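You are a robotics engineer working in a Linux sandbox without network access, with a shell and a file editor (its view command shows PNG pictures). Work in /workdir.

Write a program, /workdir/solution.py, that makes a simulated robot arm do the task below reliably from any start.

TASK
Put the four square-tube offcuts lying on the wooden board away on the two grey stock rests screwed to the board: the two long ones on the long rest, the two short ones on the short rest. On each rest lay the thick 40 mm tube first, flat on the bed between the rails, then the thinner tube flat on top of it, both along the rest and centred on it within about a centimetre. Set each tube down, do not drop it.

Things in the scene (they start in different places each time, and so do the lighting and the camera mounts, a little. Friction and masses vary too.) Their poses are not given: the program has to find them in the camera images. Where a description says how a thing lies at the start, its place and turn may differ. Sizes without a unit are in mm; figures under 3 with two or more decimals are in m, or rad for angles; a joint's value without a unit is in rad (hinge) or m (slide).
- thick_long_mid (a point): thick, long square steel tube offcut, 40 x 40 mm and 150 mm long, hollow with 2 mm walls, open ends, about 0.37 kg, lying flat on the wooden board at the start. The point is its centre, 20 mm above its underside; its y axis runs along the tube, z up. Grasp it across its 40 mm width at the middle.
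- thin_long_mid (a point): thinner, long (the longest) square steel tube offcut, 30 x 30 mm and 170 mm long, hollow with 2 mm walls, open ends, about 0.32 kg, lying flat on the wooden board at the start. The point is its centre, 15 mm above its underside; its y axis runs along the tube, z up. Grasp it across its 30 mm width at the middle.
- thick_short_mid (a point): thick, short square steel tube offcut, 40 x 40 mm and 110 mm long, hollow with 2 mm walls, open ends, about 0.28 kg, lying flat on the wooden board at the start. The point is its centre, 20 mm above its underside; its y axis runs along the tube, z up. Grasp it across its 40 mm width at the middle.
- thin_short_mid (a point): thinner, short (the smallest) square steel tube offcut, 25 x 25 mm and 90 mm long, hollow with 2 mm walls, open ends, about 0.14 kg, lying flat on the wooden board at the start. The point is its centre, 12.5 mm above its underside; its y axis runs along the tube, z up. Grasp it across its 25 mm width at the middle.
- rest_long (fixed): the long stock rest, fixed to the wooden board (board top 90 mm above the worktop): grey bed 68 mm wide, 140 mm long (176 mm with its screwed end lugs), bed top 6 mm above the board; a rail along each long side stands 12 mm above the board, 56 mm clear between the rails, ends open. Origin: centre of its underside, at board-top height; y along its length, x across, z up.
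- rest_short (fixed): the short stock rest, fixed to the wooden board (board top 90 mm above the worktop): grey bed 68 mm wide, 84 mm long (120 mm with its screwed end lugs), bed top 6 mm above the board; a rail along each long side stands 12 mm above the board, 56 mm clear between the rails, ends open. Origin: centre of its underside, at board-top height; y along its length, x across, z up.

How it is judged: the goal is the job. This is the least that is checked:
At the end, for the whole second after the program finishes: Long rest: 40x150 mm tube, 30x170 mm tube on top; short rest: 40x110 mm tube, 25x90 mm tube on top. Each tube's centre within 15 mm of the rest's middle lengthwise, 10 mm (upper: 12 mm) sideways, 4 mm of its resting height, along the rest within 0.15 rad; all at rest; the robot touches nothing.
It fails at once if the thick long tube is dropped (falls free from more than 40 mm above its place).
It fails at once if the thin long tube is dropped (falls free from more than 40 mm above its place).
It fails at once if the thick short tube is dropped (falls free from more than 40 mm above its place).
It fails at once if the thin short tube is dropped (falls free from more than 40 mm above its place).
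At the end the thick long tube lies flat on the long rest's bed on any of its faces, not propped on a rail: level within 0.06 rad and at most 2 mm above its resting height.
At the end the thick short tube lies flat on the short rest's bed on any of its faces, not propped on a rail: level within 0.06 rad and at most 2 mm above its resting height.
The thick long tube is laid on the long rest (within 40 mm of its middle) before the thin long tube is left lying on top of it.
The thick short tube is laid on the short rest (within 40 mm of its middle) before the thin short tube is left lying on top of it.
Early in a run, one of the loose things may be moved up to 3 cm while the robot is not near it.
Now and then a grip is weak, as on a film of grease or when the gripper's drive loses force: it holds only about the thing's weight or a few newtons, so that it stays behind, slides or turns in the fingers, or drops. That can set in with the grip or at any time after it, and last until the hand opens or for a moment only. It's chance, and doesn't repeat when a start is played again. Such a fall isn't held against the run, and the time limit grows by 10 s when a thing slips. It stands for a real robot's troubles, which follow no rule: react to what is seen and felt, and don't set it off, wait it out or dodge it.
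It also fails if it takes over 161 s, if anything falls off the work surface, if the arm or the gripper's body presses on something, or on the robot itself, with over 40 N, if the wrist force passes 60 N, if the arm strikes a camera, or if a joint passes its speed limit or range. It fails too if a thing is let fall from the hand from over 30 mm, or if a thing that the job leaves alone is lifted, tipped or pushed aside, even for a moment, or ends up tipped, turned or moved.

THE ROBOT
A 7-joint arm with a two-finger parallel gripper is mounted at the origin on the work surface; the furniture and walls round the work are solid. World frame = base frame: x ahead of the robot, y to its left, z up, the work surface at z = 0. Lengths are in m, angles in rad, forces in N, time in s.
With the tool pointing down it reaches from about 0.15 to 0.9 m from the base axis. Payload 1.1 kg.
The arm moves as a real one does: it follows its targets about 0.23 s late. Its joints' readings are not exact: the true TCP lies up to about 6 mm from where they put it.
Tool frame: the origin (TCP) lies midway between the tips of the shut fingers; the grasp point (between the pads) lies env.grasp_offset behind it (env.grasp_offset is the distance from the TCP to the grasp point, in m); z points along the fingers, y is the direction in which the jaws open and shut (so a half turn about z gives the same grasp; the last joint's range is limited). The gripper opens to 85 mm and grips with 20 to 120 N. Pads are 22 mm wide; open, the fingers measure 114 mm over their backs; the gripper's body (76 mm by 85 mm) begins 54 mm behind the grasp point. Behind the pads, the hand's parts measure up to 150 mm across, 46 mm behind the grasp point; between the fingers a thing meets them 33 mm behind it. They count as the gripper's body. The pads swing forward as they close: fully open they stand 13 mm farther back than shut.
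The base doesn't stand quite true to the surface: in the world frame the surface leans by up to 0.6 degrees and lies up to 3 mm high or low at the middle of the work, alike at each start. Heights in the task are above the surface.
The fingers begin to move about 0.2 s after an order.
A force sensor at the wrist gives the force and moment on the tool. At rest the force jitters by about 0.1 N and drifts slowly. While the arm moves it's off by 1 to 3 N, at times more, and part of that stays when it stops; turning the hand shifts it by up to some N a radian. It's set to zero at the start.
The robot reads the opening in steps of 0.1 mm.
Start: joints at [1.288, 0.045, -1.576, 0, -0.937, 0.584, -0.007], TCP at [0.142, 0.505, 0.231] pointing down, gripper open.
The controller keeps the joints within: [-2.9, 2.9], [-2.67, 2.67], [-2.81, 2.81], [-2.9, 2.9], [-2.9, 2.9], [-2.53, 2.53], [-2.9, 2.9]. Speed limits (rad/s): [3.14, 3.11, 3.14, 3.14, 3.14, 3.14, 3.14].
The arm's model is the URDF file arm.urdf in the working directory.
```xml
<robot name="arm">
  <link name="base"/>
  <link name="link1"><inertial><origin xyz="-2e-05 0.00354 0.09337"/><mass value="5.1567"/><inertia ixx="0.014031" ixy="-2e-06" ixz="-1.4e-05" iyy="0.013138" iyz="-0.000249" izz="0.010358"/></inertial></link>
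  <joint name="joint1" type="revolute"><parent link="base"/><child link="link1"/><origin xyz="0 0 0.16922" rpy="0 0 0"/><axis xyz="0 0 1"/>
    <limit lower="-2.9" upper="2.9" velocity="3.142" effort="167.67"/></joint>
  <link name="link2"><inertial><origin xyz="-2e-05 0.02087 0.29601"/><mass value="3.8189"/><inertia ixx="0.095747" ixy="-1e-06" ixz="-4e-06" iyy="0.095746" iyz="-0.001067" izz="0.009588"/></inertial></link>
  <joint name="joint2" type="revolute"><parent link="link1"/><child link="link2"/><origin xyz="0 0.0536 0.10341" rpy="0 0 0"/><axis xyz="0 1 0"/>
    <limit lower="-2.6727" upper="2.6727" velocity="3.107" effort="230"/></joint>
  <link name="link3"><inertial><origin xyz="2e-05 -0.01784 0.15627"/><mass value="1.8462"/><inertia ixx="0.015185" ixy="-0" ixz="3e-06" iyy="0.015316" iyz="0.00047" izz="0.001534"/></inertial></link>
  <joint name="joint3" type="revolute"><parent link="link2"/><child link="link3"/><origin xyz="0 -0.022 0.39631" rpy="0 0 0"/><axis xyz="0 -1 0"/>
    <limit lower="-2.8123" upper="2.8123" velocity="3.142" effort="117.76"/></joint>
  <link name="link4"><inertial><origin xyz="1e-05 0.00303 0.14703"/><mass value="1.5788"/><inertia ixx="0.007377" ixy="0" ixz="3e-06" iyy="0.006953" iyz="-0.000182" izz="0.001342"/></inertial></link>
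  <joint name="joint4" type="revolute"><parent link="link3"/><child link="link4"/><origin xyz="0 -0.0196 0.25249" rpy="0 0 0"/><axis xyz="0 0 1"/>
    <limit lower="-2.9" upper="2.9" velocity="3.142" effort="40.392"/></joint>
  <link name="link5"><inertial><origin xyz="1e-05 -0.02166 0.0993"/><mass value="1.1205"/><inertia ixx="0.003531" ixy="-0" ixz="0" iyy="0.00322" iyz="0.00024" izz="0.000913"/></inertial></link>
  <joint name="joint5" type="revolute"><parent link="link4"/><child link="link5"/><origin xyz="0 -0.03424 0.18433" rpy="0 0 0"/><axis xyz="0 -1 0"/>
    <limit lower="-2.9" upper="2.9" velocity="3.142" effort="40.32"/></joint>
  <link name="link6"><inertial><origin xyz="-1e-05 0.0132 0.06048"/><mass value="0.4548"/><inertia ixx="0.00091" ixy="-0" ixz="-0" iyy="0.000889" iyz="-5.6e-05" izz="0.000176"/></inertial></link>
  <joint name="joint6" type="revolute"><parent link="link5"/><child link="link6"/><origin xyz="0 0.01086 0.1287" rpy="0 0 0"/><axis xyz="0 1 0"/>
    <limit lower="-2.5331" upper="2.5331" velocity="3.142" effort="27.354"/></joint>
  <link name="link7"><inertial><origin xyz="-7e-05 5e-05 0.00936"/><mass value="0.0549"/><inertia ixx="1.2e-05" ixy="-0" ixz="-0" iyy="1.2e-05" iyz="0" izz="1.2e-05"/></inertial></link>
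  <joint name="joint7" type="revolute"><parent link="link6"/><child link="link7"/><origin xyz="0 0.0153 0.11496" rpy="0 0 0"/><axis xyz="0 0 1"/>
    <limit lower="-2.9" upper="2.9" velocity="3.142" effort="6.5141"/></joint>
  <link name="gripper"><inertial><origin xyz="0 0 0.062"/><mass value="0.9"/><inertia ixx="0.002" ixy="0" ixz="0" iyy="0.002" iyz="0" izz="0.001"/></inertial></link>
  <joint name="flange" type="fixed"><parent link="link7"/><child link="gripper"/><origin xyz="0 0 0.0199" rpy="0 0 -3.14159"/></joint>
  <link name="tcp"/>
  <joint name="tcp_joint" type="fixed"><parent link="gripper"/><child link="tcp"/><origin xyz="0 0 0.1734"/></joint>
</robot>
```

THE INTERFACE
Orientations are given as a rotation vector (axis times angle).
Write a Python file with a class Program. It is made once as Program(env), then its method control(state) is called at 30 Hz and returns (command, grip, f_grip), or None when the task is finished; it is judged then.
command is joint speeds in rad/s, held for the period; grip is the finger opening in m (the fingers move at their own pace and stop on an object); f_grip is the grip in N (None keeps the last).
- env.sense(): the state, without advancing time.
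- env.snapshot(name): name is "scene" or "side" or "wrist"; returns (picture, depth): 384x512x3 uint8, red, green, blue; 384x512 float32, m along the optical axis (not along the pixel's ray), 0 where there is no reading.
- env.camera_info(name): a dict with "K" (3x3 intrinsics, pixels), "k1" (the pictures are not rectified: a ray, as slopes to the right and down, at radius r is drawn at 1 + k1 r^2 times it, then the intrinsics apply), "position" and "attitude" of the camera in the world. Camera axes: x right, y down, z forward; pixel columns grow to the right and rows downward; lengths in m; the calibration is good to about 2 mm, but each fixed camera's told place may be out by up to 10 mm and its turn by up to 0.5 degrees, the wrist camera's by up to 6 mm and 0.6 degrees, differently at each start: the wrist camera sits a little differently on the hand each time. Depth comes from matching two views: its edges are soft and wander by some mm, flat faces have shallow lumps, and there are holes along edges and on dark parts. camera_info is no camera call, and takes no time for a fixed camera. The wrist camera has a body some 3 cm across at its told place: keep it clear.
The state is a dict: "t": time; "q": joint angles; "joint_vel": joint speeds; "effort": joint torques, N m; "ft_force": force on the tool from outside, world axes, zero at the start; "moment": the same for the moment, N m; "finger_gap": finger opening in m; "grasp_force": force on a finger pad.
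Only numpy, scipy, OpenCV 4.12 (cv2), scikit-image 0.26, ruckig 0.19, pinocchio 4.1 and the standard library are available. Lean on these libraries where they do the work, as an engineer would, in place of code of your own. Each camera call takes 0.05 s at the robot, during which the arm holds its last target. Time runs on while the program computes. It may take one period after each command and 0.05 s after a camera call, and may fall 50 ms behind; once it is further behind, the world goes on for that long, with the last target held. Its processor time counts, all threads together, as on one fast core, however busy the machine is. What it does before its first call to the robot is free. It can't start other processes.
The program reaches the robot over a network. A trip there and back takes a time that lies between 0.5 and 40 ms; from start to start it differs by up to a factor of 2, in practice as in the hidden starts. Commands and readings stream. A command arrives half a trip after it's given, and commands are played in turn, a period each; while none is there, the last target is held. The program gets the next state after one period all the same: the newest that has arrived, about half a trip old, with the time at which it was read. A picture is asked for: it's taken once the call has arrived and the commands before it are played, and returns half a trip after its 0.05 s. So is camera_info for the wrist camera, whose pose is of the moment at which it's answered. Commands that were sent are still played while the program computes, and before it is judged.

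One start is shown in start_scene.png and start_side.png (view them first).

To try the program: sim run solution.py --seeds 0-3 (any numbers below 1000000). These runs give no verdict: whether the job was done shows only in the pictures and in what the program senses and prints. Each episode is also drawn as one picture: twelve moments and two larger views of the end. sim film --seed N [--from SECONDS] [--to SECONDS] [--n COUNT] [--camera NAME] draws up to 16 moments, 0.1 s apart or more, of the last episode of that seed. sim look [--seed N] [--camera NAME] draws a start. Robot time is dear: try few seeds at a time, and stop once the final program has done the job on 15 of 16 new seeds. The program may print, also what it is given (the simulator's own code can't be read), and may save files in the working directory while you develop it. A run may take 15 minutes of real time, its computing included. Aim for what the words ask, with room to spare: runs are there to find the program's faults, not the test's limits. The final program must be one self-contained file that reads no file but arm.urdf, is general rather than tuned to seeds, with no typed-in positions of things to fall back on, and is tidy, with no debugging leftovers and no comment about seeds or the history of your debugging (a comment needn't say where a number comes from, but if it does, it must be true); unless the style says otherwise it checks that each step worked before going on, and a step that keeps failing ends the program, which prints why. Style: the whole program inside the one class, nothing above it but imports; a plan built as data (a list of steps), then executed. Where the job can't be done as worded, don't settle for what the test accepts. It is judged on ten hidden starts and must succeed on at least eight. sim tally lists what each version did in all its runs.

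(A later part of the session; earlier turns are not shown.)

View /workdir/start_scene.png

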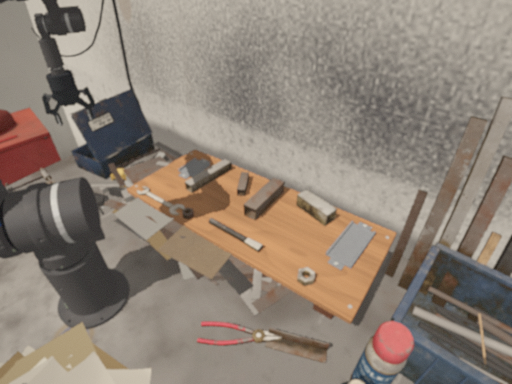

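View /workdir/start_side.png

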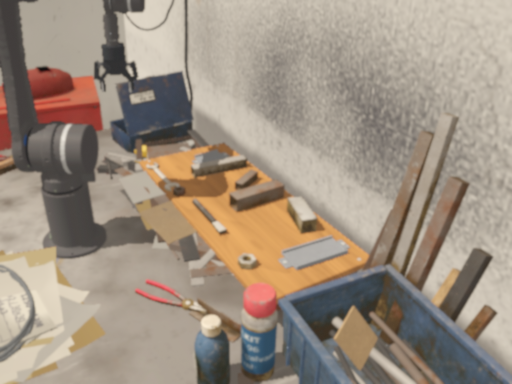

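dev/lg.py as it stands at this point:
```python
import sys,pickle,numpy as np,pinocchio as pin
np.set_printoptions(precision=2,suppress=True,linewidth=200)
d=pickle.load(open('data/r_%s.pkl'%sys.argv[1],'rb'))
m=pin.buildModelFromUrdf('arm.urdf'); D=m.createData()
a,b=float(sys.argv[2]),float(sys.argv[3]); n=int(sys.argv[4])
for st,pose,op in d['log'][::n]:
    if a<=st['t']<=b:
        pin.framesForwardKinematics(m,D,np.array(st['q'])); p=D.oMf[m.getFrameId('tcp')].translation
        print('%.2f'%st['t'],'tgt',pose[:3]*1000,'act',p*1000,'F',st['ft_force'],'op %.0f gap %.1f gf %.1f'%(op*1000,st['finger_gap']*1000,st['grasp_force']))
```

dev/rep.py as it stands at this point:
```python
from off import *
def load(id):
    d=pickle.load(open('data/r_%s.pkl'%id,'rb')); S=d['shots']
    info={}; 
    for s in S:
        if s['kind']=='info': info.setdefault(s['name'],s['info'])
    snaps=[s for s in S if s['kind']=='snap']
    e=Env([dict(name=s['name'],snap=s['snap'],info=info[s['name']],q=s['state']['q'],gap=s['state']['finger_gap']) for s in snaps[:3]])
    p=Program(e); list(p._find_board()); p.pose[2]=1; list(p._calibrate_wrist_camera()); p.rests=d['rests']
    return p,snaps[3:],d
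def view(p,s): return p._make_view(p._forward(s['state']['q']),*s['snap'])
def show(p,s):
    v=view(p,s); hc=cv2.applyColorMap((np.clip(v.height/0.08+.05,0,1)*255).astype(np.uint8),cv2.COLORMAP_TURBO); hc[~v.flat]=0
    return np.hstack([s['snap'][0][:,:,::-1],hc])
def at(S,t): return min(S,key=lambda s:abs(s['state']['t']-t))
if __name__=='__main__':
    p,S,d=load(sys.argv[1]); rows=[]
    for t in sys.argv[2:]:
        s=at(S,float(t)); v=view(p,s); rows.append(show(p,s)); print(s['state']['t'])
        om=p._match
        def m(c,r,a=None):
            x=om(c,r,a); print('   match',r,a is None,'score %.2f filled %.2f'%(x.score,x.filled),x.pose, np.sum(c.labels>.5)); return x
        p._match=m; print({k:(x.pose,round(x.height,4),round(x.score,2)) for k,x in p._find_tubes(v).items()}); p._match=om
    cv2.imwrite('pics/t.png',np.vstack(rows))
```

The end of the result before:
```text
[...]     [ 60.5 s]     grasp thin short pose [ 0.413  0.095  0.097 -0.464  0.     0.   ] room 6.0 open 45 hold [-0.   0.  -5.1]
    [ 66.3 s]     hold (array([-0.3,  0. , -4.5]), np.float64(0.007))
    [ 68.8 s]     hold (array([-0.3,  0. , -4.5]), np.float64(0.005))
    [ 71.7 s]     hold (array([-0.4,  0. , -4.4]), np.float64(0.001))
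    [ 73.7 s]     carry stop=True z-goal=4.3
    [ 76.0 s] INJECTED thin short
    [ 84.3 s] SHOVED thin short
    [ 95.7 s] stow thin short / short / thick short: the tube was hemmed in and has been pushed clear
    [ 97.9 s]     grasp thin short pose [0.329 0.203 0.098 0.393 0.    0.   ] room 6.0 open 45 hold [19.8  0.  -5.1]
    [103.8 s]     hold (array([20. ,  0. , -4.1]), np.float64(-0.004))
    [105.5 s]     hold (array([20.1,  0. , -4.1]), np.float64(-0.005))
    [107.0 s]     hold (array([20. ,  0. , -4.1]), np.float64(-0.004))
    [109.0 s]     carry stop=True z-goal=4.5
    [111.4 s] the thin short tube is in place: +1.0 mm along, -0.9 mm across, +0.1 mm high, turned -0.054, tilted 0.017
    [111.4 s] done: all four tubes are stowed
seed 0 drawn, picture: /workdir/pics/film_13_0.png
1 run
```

```bash
cd /workdir; python3 dev/lg.py 216490098 108.6 110.6 2; python3 dev/rep.py 216490098 85.2 97.8 111.3
```

View /workdir/pics/t.png

```text
108.66 tgt [356.85 264.71 144.34] act [357.21 265.06 147.08] F [ 0.82 -0.79 -1.33] op 0 gap 23.8 gf 53.7
108.72 tgt [356.85 264.71 143.81] act [357.21 265.06 146.55] F [ 0.76 -0.62 -0.98] op 0 gap 23.8 gf 53.7
108.79 tgt [356.85 264.71 143.27] act [357.21 265.06 146.02] F [ 0.88 -0.89 -1.16] op 0 gap 23.8 gf 53.7
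108.86 tgt [356.85 264.71 142.74] act [357.21 265.06 145.48] F [ 0.9  -0.74 -0.91] op 0 gap 23.8 gf 53.8
108.92 tgt [356.85 264.71 144.24] act [357.23 265.08 145.33] F [-0.78 -1.56  5.94] op 0 gap 23.8 gf 54.6
108.99 tgt [356.85 264.71 144.58] act [357.39 265.18 145.34] F [-0.32 -1.48  5.63] op 36 gap 23.8 gf 54.5
109.06 tgt [356.85 264.71 144.58] act [357.42 265.21 145.32] F [-0.78 -2.02  7.43] op 36 gap 23.8 gf 54.7
109.12 tgt [356.85 264.71 144.58] act [357.42 265.21 145.33] F [-1.27 -1.85  7.56] op 36 gap 23.8 gf 54.7
109.19 tgt [356.85 264.71 144.58] act [357.42 265.21 145.32] F [-0.92 -1.86  7.59] op 36 gap 23.8 gf 54.7
109.26 tgt [356.85 264.71 144.58] act [357.53 265.29 145.16] F [ 0.84 -0.64  0.22] op 36 gap 29.8 gf 0.0
109.33 tgt [356.85 264.71 144.58] act [357.52 265.29 145.13] F [ 0.9  -0.91 -0.5 ] op 36 gap 35.9 gf 0.0
109.39 tgt [356.85 264.71 144.58] act [357.54 265.3  145.14] F [ 1.07 -0.7  -0.34] op 36 gap 36.1 gf 0.0
109.46 tgt [356.85 264.71 144.59] act [357.54 265.3  145.15] F [ 0.83 -0.54 -0.12] op 36 gap 36.1 gf 0.0
109.53 tgt [356.85 264.71 144.88] act [357.53 265.3  145.14] F [ 0.9  -0.59  0.17] op 36 gap 36.1 gf 0.0
109.59 tgt [356.85 264.71 145.97] act [357.54 265.3  145.14] F [ 0.84 -0.5  -0.18] op 36 gap 36.1 gf 0.0
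109.66 tgt [356.85 264.71 148.39] act [357.54 265.3  145.14] F [ 0.92 -0.42 -0.33] op 36 gap 36.1 gf 0.0
109.72 tgt [356.85 264.71 152.49] act [357.54 265.3  145.14] F [ 0.73 -0.79 -0.12] op 36 gap 36.1 gf 0.0
109.79 tgt [356.85 264.71 157.91] act [357.54 265.3  145.14] F [ 0.66 -0.46 -0.29] op 36 gap 36.1 gf 0.0
109.86 tgt [356.85 264.71 164.1 ] act [356.97 264.88 145.15] F [ 0.4  -0.66 -0.84] op 36 gap 36.1 gf 0.0
109.92 tgt [356.85 264.71 170.54] act [355.66 263.93 146.73] F [ 1.37 -0.43 -0.21] op 36 gap 36.1 gf 0.0
109.99 tgt [356.85 264.71 176.7 ] act [355.67 263.93 151.11] F [ 1.39 -0.94 -0.99] op 36 gap 36.1 gf 0.0
110.06 tgt [356.85 264.71 182.03] act [356.32 264.42 157.28] F [ 0.97  0.03 -0.99] op 36 gap 36.1 gf 0.0
110.12 tgt [356.85 264.71 186.01] act [356.92 264.85 164.05] F [ 1.74 -0.51 -1.04] op 36 gap 36.1 gf 0.0
110.19 tgt [356.85 264.71 188.31] act [357.3  265.13 170.6 ] F [ 0.38 -0.44 -0.68] op 36 gap 36.1 gf 0.0
110.26 tgt [356.85 264.71 189.32] act [357.51 265.28 176.46] F [ 0.9  -0.21  0.25] op 36 gap 36.1 gf 0.0
110.33 tgt [356.85 264.71 189.57] act [357.61 265.35 181.24] F [ 1.72 -0.75  0.27] op 36 gap 36.1 gf 0.0
110.39 tgt [356.84 264.71 189.61] act [357.61 265.35 184.74] F [ 0.86 -0.22 -0.01] op 85 gap 36.1 gf 0.0
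110.46 tgt [356.62 264.62 190.41] act [357.51 265.27 186.99] F [ 0.75 -0.16  0.09] op 85 gap 36.1 gf 0.0
110.53 tgt [355.79 264.27 193.44] act [357.35 265.16 188.28] F [ 1.52 -0.8   0.31] op 85 gap 36.1 gf 0.0
110.59 tgt [354.07 263.55 199.73] act [357.12 264.99 189.11] F [ 1.37 -0.49 -0.62] op 85 gap 36.1 gf 0.0
85.2583
   match [(0.17, 0.03)] False score 0.52 filled 0.64 [ 0.3469  0.2638  0.1374 -2.8102  0.0072 -0.0131] 1051
   match [(0.11, 0.04)] False score 0.99 filled 0.98 [ 0.3763  0.2732  0.1376 -2.7392  0.0081 -0.0126] 1051
   match [(0.09, 0.025)] False score 1.00 filled 0.99 [ 0.3933  0.2299  0.1159 -2.7471  0.007  -0.0142] 533
   match [(0.17, 0.03)] False score 0.72 filled 1.00 [ 0.4416  0.0142  0.1177 -2.5175  0.0105 -0.0072] 1090
{'thick short': (array([ 0.3763,  0.2732,  0.1376, -2.7392,  0.0081, -0.0126]), np.float64(0.0461), 0.99), 'thin short': (array([ 0.3933,  0.2299,  0.1159, -2.7471,  0.007 , -0.0142]), np.float64(0.0251), 1.0), 'thin long': (array([ 0.4416,  0.0142,  0.1177, -2.5175,  0.0105, -0.0072]), np.float64(0.03), 0.72)}
97.8583
   match [(0.17, 0.03)] False score 0.54 filled 0.85 [ 0.4049  0.2858  0.138  -2.7406  0.0078 -0.0136] 1038
   match [(0.11, 0.04)] False score 0.90 filled 0.99 [ 0.3775  0.274   0.1378 -2.7424  0.0077 -0.0137] 1038
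   match [(0.09, 0.025)] False score 0.36 filled 1.00 [ 0.371   0.2742  0.1378 -2.7361  0.0078 -0.0136] 1038
   match [(0.09, 0.025)] False score 0.99 filled 0.99 [ 0.347   0.2102  0.1157 -2.7488  0.0076 -0.0186] 528
{'thin short': (array([ 0.347 ,  0.2102,  0.1157, -2.7488,  0.0076, -0.0186]), np.float64(0.0251), 0.99)}
111.3917
   match [(0.09, 0.025)] False score 0.99 filled 0.98 [ 0.3759  0.2734  0.1619 -2.8004  0.0074 -0.015 ] 517
{'thin short': (array([ 0.3759,  0.2734,  0.1619, -2.8004,  0.0074, -0.015 ]), np.float64(0.0711), 0.99)}
```

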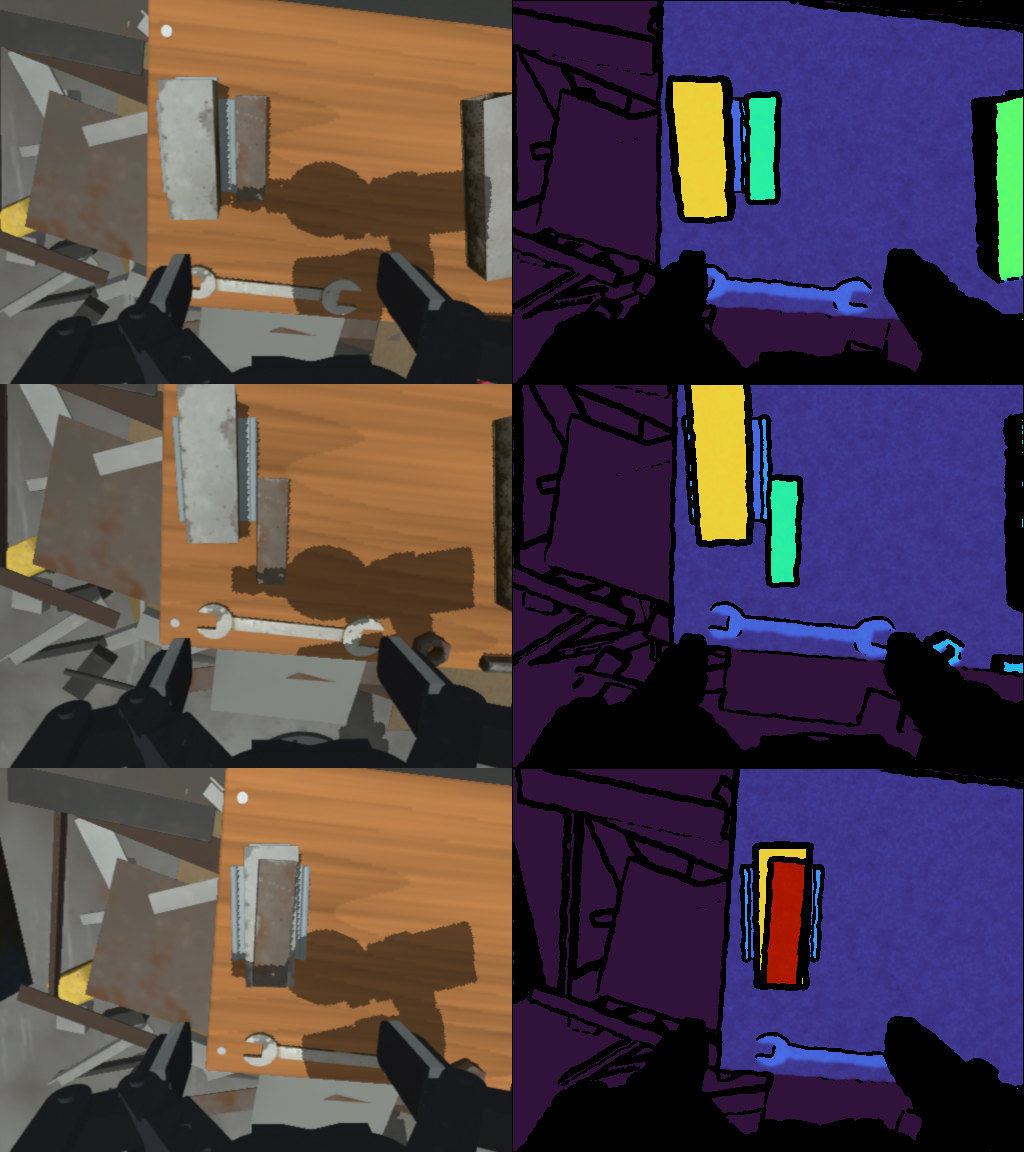

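```bash
cd /workdir; cat > dev/s2.py <<'E'
def SCENARIO(s,p):
    return p[:5]+[(s._put,('thick short','thin long','0','-0.035','0.03','1.57')),(s._put,('thick long','long','0.0','0.016','0.006','0'))]+p[5:7]+[(s._put,('thin short','short','0.0','0.030','0.046','1.57'))]+p[7:8]
E
cat > dev/s3.py <<'E'
def SCENARIO(s,p):
    def knock():
        t=s.tubes['thick short']; r=s.rests['short']
        a=s._shifted(r,0.055+0.02,0,-0.012); a[3]+=0
        yield from s._reach_down(a,0.0)
        yield from s._move(s._shifted(a,-0.009-0.018,0,0),0.02)
        yield from s._move(s._shifted(s.pose,0.006,0,0),0.02)
        yield from s._rise(); s._report('KNOCKED')
    return p[:5]+[p[6],p[7],(knock,()),p[10]]
E
cat solution.py dev/wrap.py dev/inject.py dev/s2.py > dev/d2.py; cat solution.py dev/wrap.py dev/inject.py dev/s3.py > dev/d3.py; sim run dev/d2.py --seeds 1; sim run dev/d3.py --seeds 4
```

```text
seed 1: ran (123.74 s, 1.89 s of it while the program computed)
  peaks (forces smoothed over 0.04 s; joint_speed as a share of its limit): {'wrist_N': 15.4, 'joint_speed': 0.51}
  printed:
    id 216659362
    [ 17.2 s]     grasp thick short pose [0.362 0.229 0.102 0.443 0.    0.   ] room 6.0 open 60 hold [-0.  0. -8.]
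    [ 23.0 s]     hold (array([-0.4,  0. , -7.7]), np.float64(-0.004))
    [ 26.6 s]     hold (array([-0.3,  0. , -7.6]), np.float64(-0.005))
    [ 28.5 s]     hold (array([-0.3,  0. , -7.6]), np.float64(-0.005))
    [ 30.4 s]     carry stop=True z-goal=5.3
    [ 32.6 s] INJECTED thick short
    [ 35.1 s]     grasp thick long pose [ 0.522 -0.069  0.1    1.349  0.     0.   ] room 6.0 open 60 hold [-0.  0. -8.]
    [ 40.9 s]     hold (array([ 1.6,  0. , -7.9]), np.float64(-0.005))
    [ 43.4 s]     hold (array([ 1.6,  0. , -7.9]), np.float64(-0.004))
    [ 45.4 s]     hold (array([ 1.6,  0. , -8. ]), np.float64(-0.004))
    [ 46.7 s]     carry stop=True z-goal=10.9
    [ 48.9 s] INJECTED thick long
    [ 49.9 s]     grasp thick long pose [ 0.445  0.137  0.112  0.498 -0.006 -0.186] room 5.4 open 52 hold [-0.  0. -8.]
    [ 55.7 s]     hold (array([-0.2,  0. , -7.5]), np.float64(0.001))
    [ 57.2 s]     hold (array([-0.2,  0. , -7.5]), np.float64(-0.0))
    [ 59.2 s]     hold (array([-0.2,  0. , -7.5]), np.float64(-0.0))
    [ 61.2 s]     carry stop=True z-goal=5.2
    [ 63.7 s] the thick long tube is in place: +0.7 mm along, +0.1 mm across, +0.2 mm high, turned -0.001, tilted 0.008
    [ 67.0 s]     grasp thick short pose [ 0.508 -0.274  0.116 -0.519 -0.336  0.012] room 6.0 open 60 hold [-0.  0. -8.]
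    [ 73.0 s]     hold (array([-1. ,  0. , -8.8]), np.float64(0.003))
    [ 75.6 s]     hold (array([-1. ,  0. , -8.8]), np.float64(0.002))
    [ 77.9 s]     hold (array([-1. ,  0. , -8.8]), np.float64(0.002))
    [ 79.9 s]     carry stop=True z-goal=5.2
    [ 82.4 s] the thick short tube is in place: +0.5 mm along, +1.3 mm across, +0.3 mm high, turned +0.005, tilted 0.007
    [ 84.1 s]     grasp thin short pose [ 0.452 -0.008  0.096  0.928  0.     0.   ] room 6.0 open 45 hold [-0.   0.  -5.1]
    [ 90.0 s]     hold (array([ 0.3,  0. , -4.9]), np.float64(-0.007))
    [ 92.5 s]     hold (array([ 0.4,  0. , -4.9]), np.float64(-0.007))
    [ 94.1 s]     hold (array([ 0.3,  0. , -5. ]), np.float64(-0.005))
    [ 96.1 s]     carry stop=True z-goal=4.5
    [ 98.2 s] INJECTED thin short
    [107.5 s]     grasp thin short pose [ 0.482 -0.261  0.1   -1.307  0.155  0.009] room 6.0 open 45 hold [-0.   0.  -5.1]
    [113.4 s]     hold (array([ 0.2,  0. , -4.9]), np.float64(0.017))
    [116.3 s]     hold (array([ 0.2,  0. , -4.5]), np.float64(0.004))
    [117.8 s]     hold (array([ 0.5,  0. , -4.4]), np.float64(0.002))
    [119.8 s]     carry stop=True z-goal=5.1
    [122.2 s] the thin short tube is in place: +0.6 mm along, +1.1 mm across, +0.4 mm high, turned +0.007, tilted 0.007
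    [122.2 s] done: all four tubes are stowed
seed 1 drawn, picture: /workdir/pics/film_14_1.png
1 run
seed 4: ran (71.79 s, 1.2 s of it while the program computed)
  peaks (forces smoothed over 0.04 s; joint_speed as a share of its limit): {'wrist_N': 16.28, 'joint_speed': 0.42}
  printed:
    id 216845114
    [ 15.0 s]     grasp thick short pose [ 0.459 -0.151  0.1    0.042  0.     0.   ] room 6.0 open 60 hold [-0.  0. -8.]
    [ 20.9 s]     hold (array([-0.3,  0. , -7.5]), np.float64(0.001))
    [ 23.9 s]     hold (array([-0.2,  0. , -7.4]), np.float64(-0.002))
    [ 26.5 s]     hold (array([-0.3,  0. , -7.4]), np.float64(-0.001))
    [ 28.5 s]     carry stop=True z-goal=4.7
    [ 31.0 s] the thick short tube is in place: +0.7 mm along, -1.3 mm across, +0.2 mm high, turned -0.004, tilted 0.011
    [ 33.5 s]     grasp thin short pose [ 0.545 -0.21   0.095  0.787  0.     0.   ] room 6.0 open 45 hold [-0.   0.  -5.1]
    [ 39.3 s]     hold (array([ 0.9,  0. , -4.7]), np.float64(-0.006))
    [ 42.7 s]     hold (array([ 0.7,  0. , -5.1]), np.float64(0.005))
    [ 44.1 s]     hold (array([ 1. ,  0. , -4.9]), np.float64(-0.002))
    [ 46.1 s]     carry stop=True z-goal=4.8
    [ 48.5 s] the thin short tube is in place: +0.6 mm along, -1.0 mm across, +0.2 mm high, turned +0.004, tilted 0.008
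    [ 52.2 s] knock: the fingers met something on the way down
    [ 56.5 s] knock: the fingers met something on the way down
    [ 60.8 s] knock: the fingers met something on the way down
    [ 65.2 s] knock: the fingers met something on the way down
    [ 69.5 s] knock: the fingers met something on the way down
    [ 70.5 s] giving up: 'knock' failed 5 times
seed 4 drawn, picture: /workdir/pics/film_15_4.png
1 run
```

```bash
cd /workdir; python3 dev/lg.py 216845114 49.5 52.6 2; sim film --seed 4 --from 51 --to 52.5 --n 4 --camera wrist
```

View /workdir/pics/film_15_4.png

```text
49.54 tgt [459.1  225.42 193.57] act [447.55 224.12 198.92] F [ 2.26 -0.02 -1.06] op 0 gap 0.0 gf 0.0
49.61 tgt [459.1  225.42 193.57] act [452.13 224.75 196.97] F [ 1.23  0.38 -0.5 ] op 0 gap 0.0 gf 0.0
49.67 tgt [459.1  225.42 193.57] act [454.93 225.09 195.98] F [ 0.6   0.67 -0.87] op 0 gap 0.0 gf 0.0
49.74 tgt [459.1  225.42 193.56] act [456.64 225.29 195.55] F [ 0.57  1.08 -0.21] op 0 gap 0.0 gf 0.0
49.81 tgt [459.1  225.42 193.27] act [457.71 225.41 195.35] F [0.2  1.07 0.15] op 0 gap 0.0 gf 0.0
49.88 tgt [459.1  225.42 192.18] act [458.37 225.49 195.19] F [-0.02  0.97  0.34] op 0 gap 0.0 gf 0.0
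49.94 tgt [459.1  225.42 189.76] act [458.79 225.52 194.96] F [0.19 0.76 0.16] op 0 gap 0.0 gf 0.0
50.01 tgt [459.1  225.42 185.63] act [459.15 225.57 194.58] F [-0.08  0.68  0.2 ] op 0 gap 0.0 gf 0.0
50.08 tgt [459.1  225.42 180.13] act [459.84 225.81 194.13] F [-0.12  0.39  0.3 ] op 0 gap 0.0 gf 0.0
50.14 tgt [459.1  225.42 173.79] act [461.14 226.38 193.5 ] F [-0.03  0.25 -0.53] op 0 gap 0.0 gf 0.0
50.21 tgt [459.1  225.42 167.14] act [462.17 226.83 191.31] F [0.81 0.4  1.17] op 0 gap 0.0 gf 0.0
50.27 tgt [459.1  225.42 160.5 ] act [461.88 226.67 186.72] F [-0.48  1.4   0.72] op 0 gap 0.0 gf 0.0
50.34 tgt [459.1  225.42 154.24] act [461.13 226.28 180.67] F [-0.36  1.61 -0.89] op 0 gap 0.0 gf 0.0
50.41 tgt [459.1  225.42 148.89] act [460.51 225.97 174.1 ] F [-0.18  0.59 -1.42] op 0 gap 0.0 gf 0.0
50.48 tgt [459.1  225.42 144.98] act [460.1  225.76 167.49] F [0.36 0.42 0.08] op 0 gap 0.0 gf 0.0
50.54 tgt [459.1  225.42 142.76] act [459.83 225.63 161.19] F [0.72 0.37 0.26] op 0 gap 0.0 gf 0.0
50.61 tgt [459.1  225.42 141.8 ] act [459.62 225.52 155.53] F [ 0.21  1.3  -0.82] op 0 gap 0.0 gf 0.0
50.67 tgt [459.1  225.42 141.57] act [459.46 225.44 150.88] F [ 0.72  0.31 -0.95] op 0 gap 0.0 gf 0.0
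50.74 tgt [459.1  225.42 141.56] act [459.39 225.41 147.49] F [-0.07  0.19 -0.35] op 0 gap 0.0 gf 0.0
50.81 tgt [459.1  225.42 141.27] act [459.43 225.43 145.32] F [ 0.59  0.35 -0.25] op 0 gap 0.0 gf 0.0
50.88 tgt [459.1  225.42 140.32] act [459.55 225.48 144.08] F [ 0.76  0.82 -0.39] op 0 gap 0.0 gf 0.0
50.94 tgt [459.1  225.42 139.01] act [459.7  225.56 143.39] F [ 0.56  0.83 -0.22] op 0 gap 0.0 gf 0.0
51.01 tgt [459.1  225.42 137.68] act [459.83 225.62 142.78] F [ 0.9   0.8  -0.23] op 0 gap 0.0 gf 0.0
51.08 tgt [459.1  225.42 136.35] act [459.89 225.65 141.97] F [0.77 0.53 0.23] op 0 gap 0.0 gf 0.0
51.14 tgt [459.1  225.42 135.01] act [459.85 225.64 140.89] F [ 0.93  0.82 -0.29] op 0 gap 0.0 gf 0.0
51.21 tgt [459.1  225.42 133.68] act [459.78 225.6  139.64] F [ 0.79  1.33 -0.73] op 0 gap 0.0 gf 0.0
51.27 tgt [459.1  225.42 132.35] act [459.71 225.56 138.31] F [ 0.52  1.65 -0.  ] op 0 gap 0.0 gf 0.0
51.34 tgt [459.1  225.42 131.01] act [459.67 225.54 136.96] F [-0.1   1.12  0.25] op 0 gap 0.0 gf 0.0
51.41 tgt [459.1  225.42 129.68] act [459.65 225.53 135.62] F [0.79 1.15 0.12] op 0 gap 0.0 gf 0.0
51.48 tgt [459.1  225.42 128.35] act [459.64 225.53 134.28] F [0.57 1.41 0.21] op 0 gap 0.0 gf 0.0
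51.54 tgt [459.1  225.42 127.01] act [459.64 225.53 132.96] F [0.46 1.21 0.03] op 0 gap 0.0 gf 0.0
51.61 tgt [459.1  225.42 125.68] act [459.64 225.53 131.63] F [ 0.6   0.96 -0.09] op 0 gap 0.0 gf 0.0
51.67 tgt [459.1  225.42 124.35] act [459.64 225.53 130.3 ] F [ 0.45  0.99 -0.13] op 0 gap 0.0 gf 0.0
51.74 tgt [459.1  225.42 123.01] act [459.64 225.53 128.97] F [ 0.37  0.87 -0.35] op 0 gap 0.0 gf 0.0
51.81 tgt [459.1  225.42 121.68] act [459.64 225.53 127.64] F [0.21 0.47 0.69] op 0 gap 0.0 gf 0.0
51.88 tgt [459.1  225.42 120.35] act [459.64 225.53 126.3 ] F [0.68 1.18 0.76] op 0 gap 0.0 gf 0.0
51.94 tgt [459.1  225.42 119.01] act [459.65 225.54 124.98] F [0.13 1.55 0.65] op 0 gap 0.0 gf 0.0
52.01 tgt [459.1  225.42 118.17] act [459.71 225.56 123.88] F [-0.61  0.75  8.47] op 0 gap -0.0 gf 4.4
52.08 tgt [459.1  225.42 122.44] act [459.85 225.63 123.59] F [-2.32 -0.11 13.56] op 0 gap -0.0 gf 6.6
52.14 tgt [459.1  225.42 122.95] act [459.96 225.69 123.36] F [-3.24  0.1  16.81] op 0 gap -0.0 gf 8.4
52.21 tgt [459.1  225.42 123.19] act [460.18 225.77 123.36] F [-2.17 -0.26 15.99] op 0 gap -0.0 gf 8.0
52.27 tgt [459.1  225.42 124.92] act [460.18 225.78 123.36] F [-2.18 -0.38 15.94] op 0 gap -0.0 gf 8.0
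52.34 tgt [459.1  225.42 129.56] act [460.19 225.78 123.37] F [-2.41 -0.38 16.06] op 0 gap -0.0 gf 8.0
52.41 tgt [459.1  225.42 137.74] act [460.18 225.78 123.36] F [-2.35 -0.35 16.1 ] op 0 gap -0.0 gf 8.0
52.48 tgt [459.1  225.42 149.46] act [460.18 225.77 123.42] F [-2.11 -0.27 13.3 ] op 0 gap -0.0 gf 6.9
52.54 tgt [459.1  225.42 164.17] act [459.82 225.61 124.56] F [ 0.46  1.04 -0.44] op 0 gap 0.0 gf 0.0
picture: /workdir/pics/part_2_4.png
```

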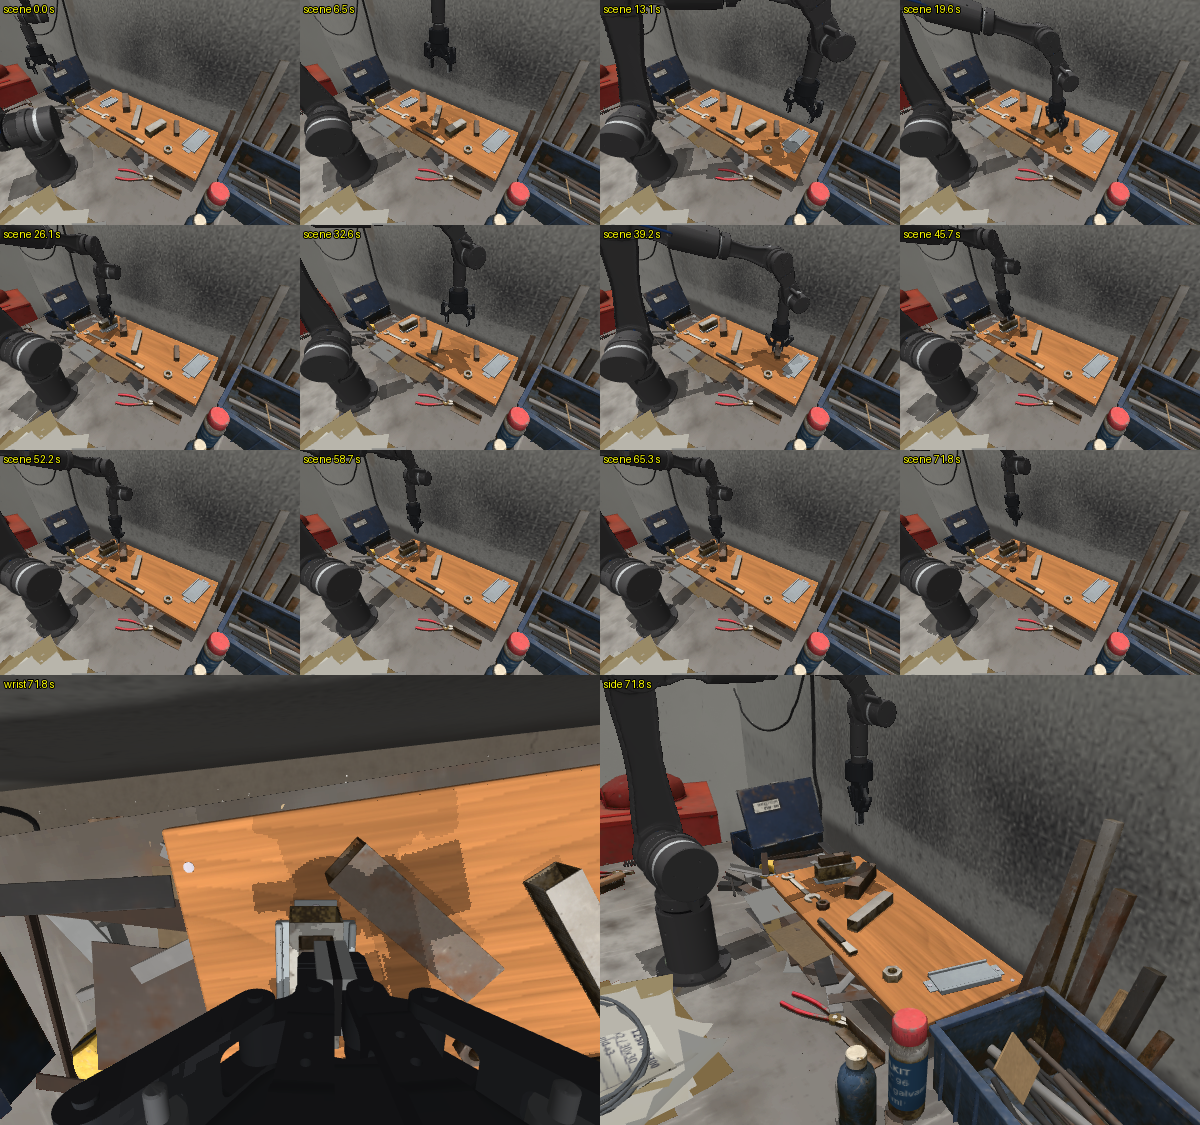

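```bash
cd /workdir; cat > dev/s3.py <<'E'
def SCENARIO(s,p):
    return p[:5]+[(s._put,('thick short','short','-0.014','0','0.006','0')),(s._put,('thin short','short','0','0','0.046','0')),p[10],p[10]]
E
cat solution.py dev/wrap.py dev/inject.py dev/s3.py > dev/d3.py; sim run dev/d3.py --seeds 4
```

```text
seed 4: ran (138.28 s, 1.53 s of it while the program computed)
  peaks (forces smoothed over 0.04 s; joint_speed as a share of its limit): {'wrist_N': 15.96, 'joint_speed': 0.44}
  printed:
    id 216958441
    [ 15.1 s]     grasp thick short pose [ 0.459 -0.151  0.1    0.037  0.     0.   ] room 6.0 open 60 hold [-0.  0. -8.]
    [ 20.9 s]     hold (array([-0.2,  0. , -7.4]), np.float64(-0.002))
    [ 24.0 s]     hold (array([ 0. ,  0. , -1.4]), np.float64(-0.014))
    [ 26.3 s]     hold (array([-0. ,  0. , -1.5]), np.float64(-0.013))
    [ 28.3 s]     carry stop=True z-goal=5.0
    [ 30.5 s] INJECTED thick short
    [ 32.8 s]     grasp thin short pose [ 0.545 -0.211  0.095  0.785  0.     0.   ] room 6.0 open 45 hold [-0.   0.  -5.1]
    [ 38.7 s]     hold (array([ 1. ,  0. , -4.9]), np.float64(-0.001))
    [ 42.1 s]     hold (array([ 0.9,  0. , -4.8]), np.float64(-0.002))
    [ 43.5 s]     hold (array([ 0.8,  0. , -4.9]), np.float64(0.0))
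    [ 45.5 s]     carry stop=True z-goal=4.8
    [ 47.6 s] INJECTED thin short
    [ 48.8 s] the thick short tube has been knocked out of place
    [ 49.3 s]     grasp thin short pose [0.385 0.215 0.144 0.157 0.    0.   ] room 6.0 open 45 hold [-0.   0.  -5.1]
    [ 55.0 s]     hold (array([ 0.3,  0. , -4.6]), np.float64(0.004))
    [ 58.1 s]     hold (array([ 0.4,  0. , -4.3]), np.float64(-0.006))
    [ 61.1 s]     hold (array([ 0.4,  0. , -4.5]), np.float64(0.001))
    [ 63.1 s]     carry stop=True z-goal=4.9
    [ 67.6 s]     grasp thick short pose [0.372 0.212 0.109 0.167 0.    0.   ] room 6.0 open 60 hold [-0.  0. -8.]
    [ 73.4 s]     hold (array([-0.3,  0. , -7.3]), np.float64(-0.004))
    [ 74.8 s]     hold (array([-0.3,  0. , -7.3]), np.float64(-0.003))
    [ 77.4 s]     hold (array([-0.3,  0. , -7.4]), np.float64(-0.002))
    [ 79.4 s]     carry stop=True z-goal=4.8
    [ 81.9 s] the thick short tube is in place: +0.4 mm along, -1.1 mm across, +0.2 mm high, turned -0.000, tilted 0.011
    [ 84.4 s]     grasp thin short pose [ 0.545 -0.213  0.095  0.788  0.     0.   ] room 6.0 open 45 hold [-0.   0.  -5.1]
    [ 90.2 s]     hold (array([ 1. ,  0. , -4.5]), np.float64(-0.01))
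    [ 93.6 s]     hold (array([ 0.8,  0. , -4.9]), np.float64(0.0))
    [ 95.0 s]     hold (array([ 0.9,  0. , -4.7]), np.float64(-0.003))
    [ 97.0 s]     carry stop=True z-goal=4.6
    [ 99.4 s] the thin short tube is in place: +0.9 mm along, -0.9 mm across, +0.2 mm high, turned +0.006, tilted 0.013
    [100.5 s] the thick short tube has been knocked out of place
    [101.0 s]     grasp thin short pose [0.386 0.215 0.144 0.158 0.    0.   ] room 6.0 open 45 hold [-0.   0.  -5.1]
    [106.7 s]     hold (array([-0.3,  0. , -4.3]), np.float64(-0.004))
    [109.7 s]     hold (array([-0.4,  0. , -4.6]), np.float64(0.002))
    [112.8 s]     hold (array([-0.2,  0. , -4.3]), np.float64(-0.006))
    [114.8 s]     carry stop=True z-goal=4.7
    [119.3 s] the thick short tube is in place: +0.2 mm along, -0.9 mm across, +0.2 mm high, turned +0.002, tilted 0.011
    [121.7 s]     grasp thin short pose [ 0.546 -0.212  0.095  0.787  0.     0.   ] room 6.0 open 45 hold [-0.   0.  -5.1]
    [127.5 s]     hold (array([ 1.3,  0. , -4.7]), np.float64(-0.006))
    [130.9 s]     hold (array([ 1.3,  0. , -4.8]), np.float64(-0.003))
    [132.3 s]     hold (array([ 1.2,  0. , -4.8]), np.float64(-0.005))
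    [134.3 s]     carry stop=True z-goal=4.7
    [136.8 s] the thin short tube is in place: +0.7 mm along, -1.0 mm across, +0.2 mm high, turned +0.003, tilted 0.012
    [136.8 s] done: all four tubes are stowed
seed 4 drawn, picture: /workdir/pics/film_16_4.png
1 run
```

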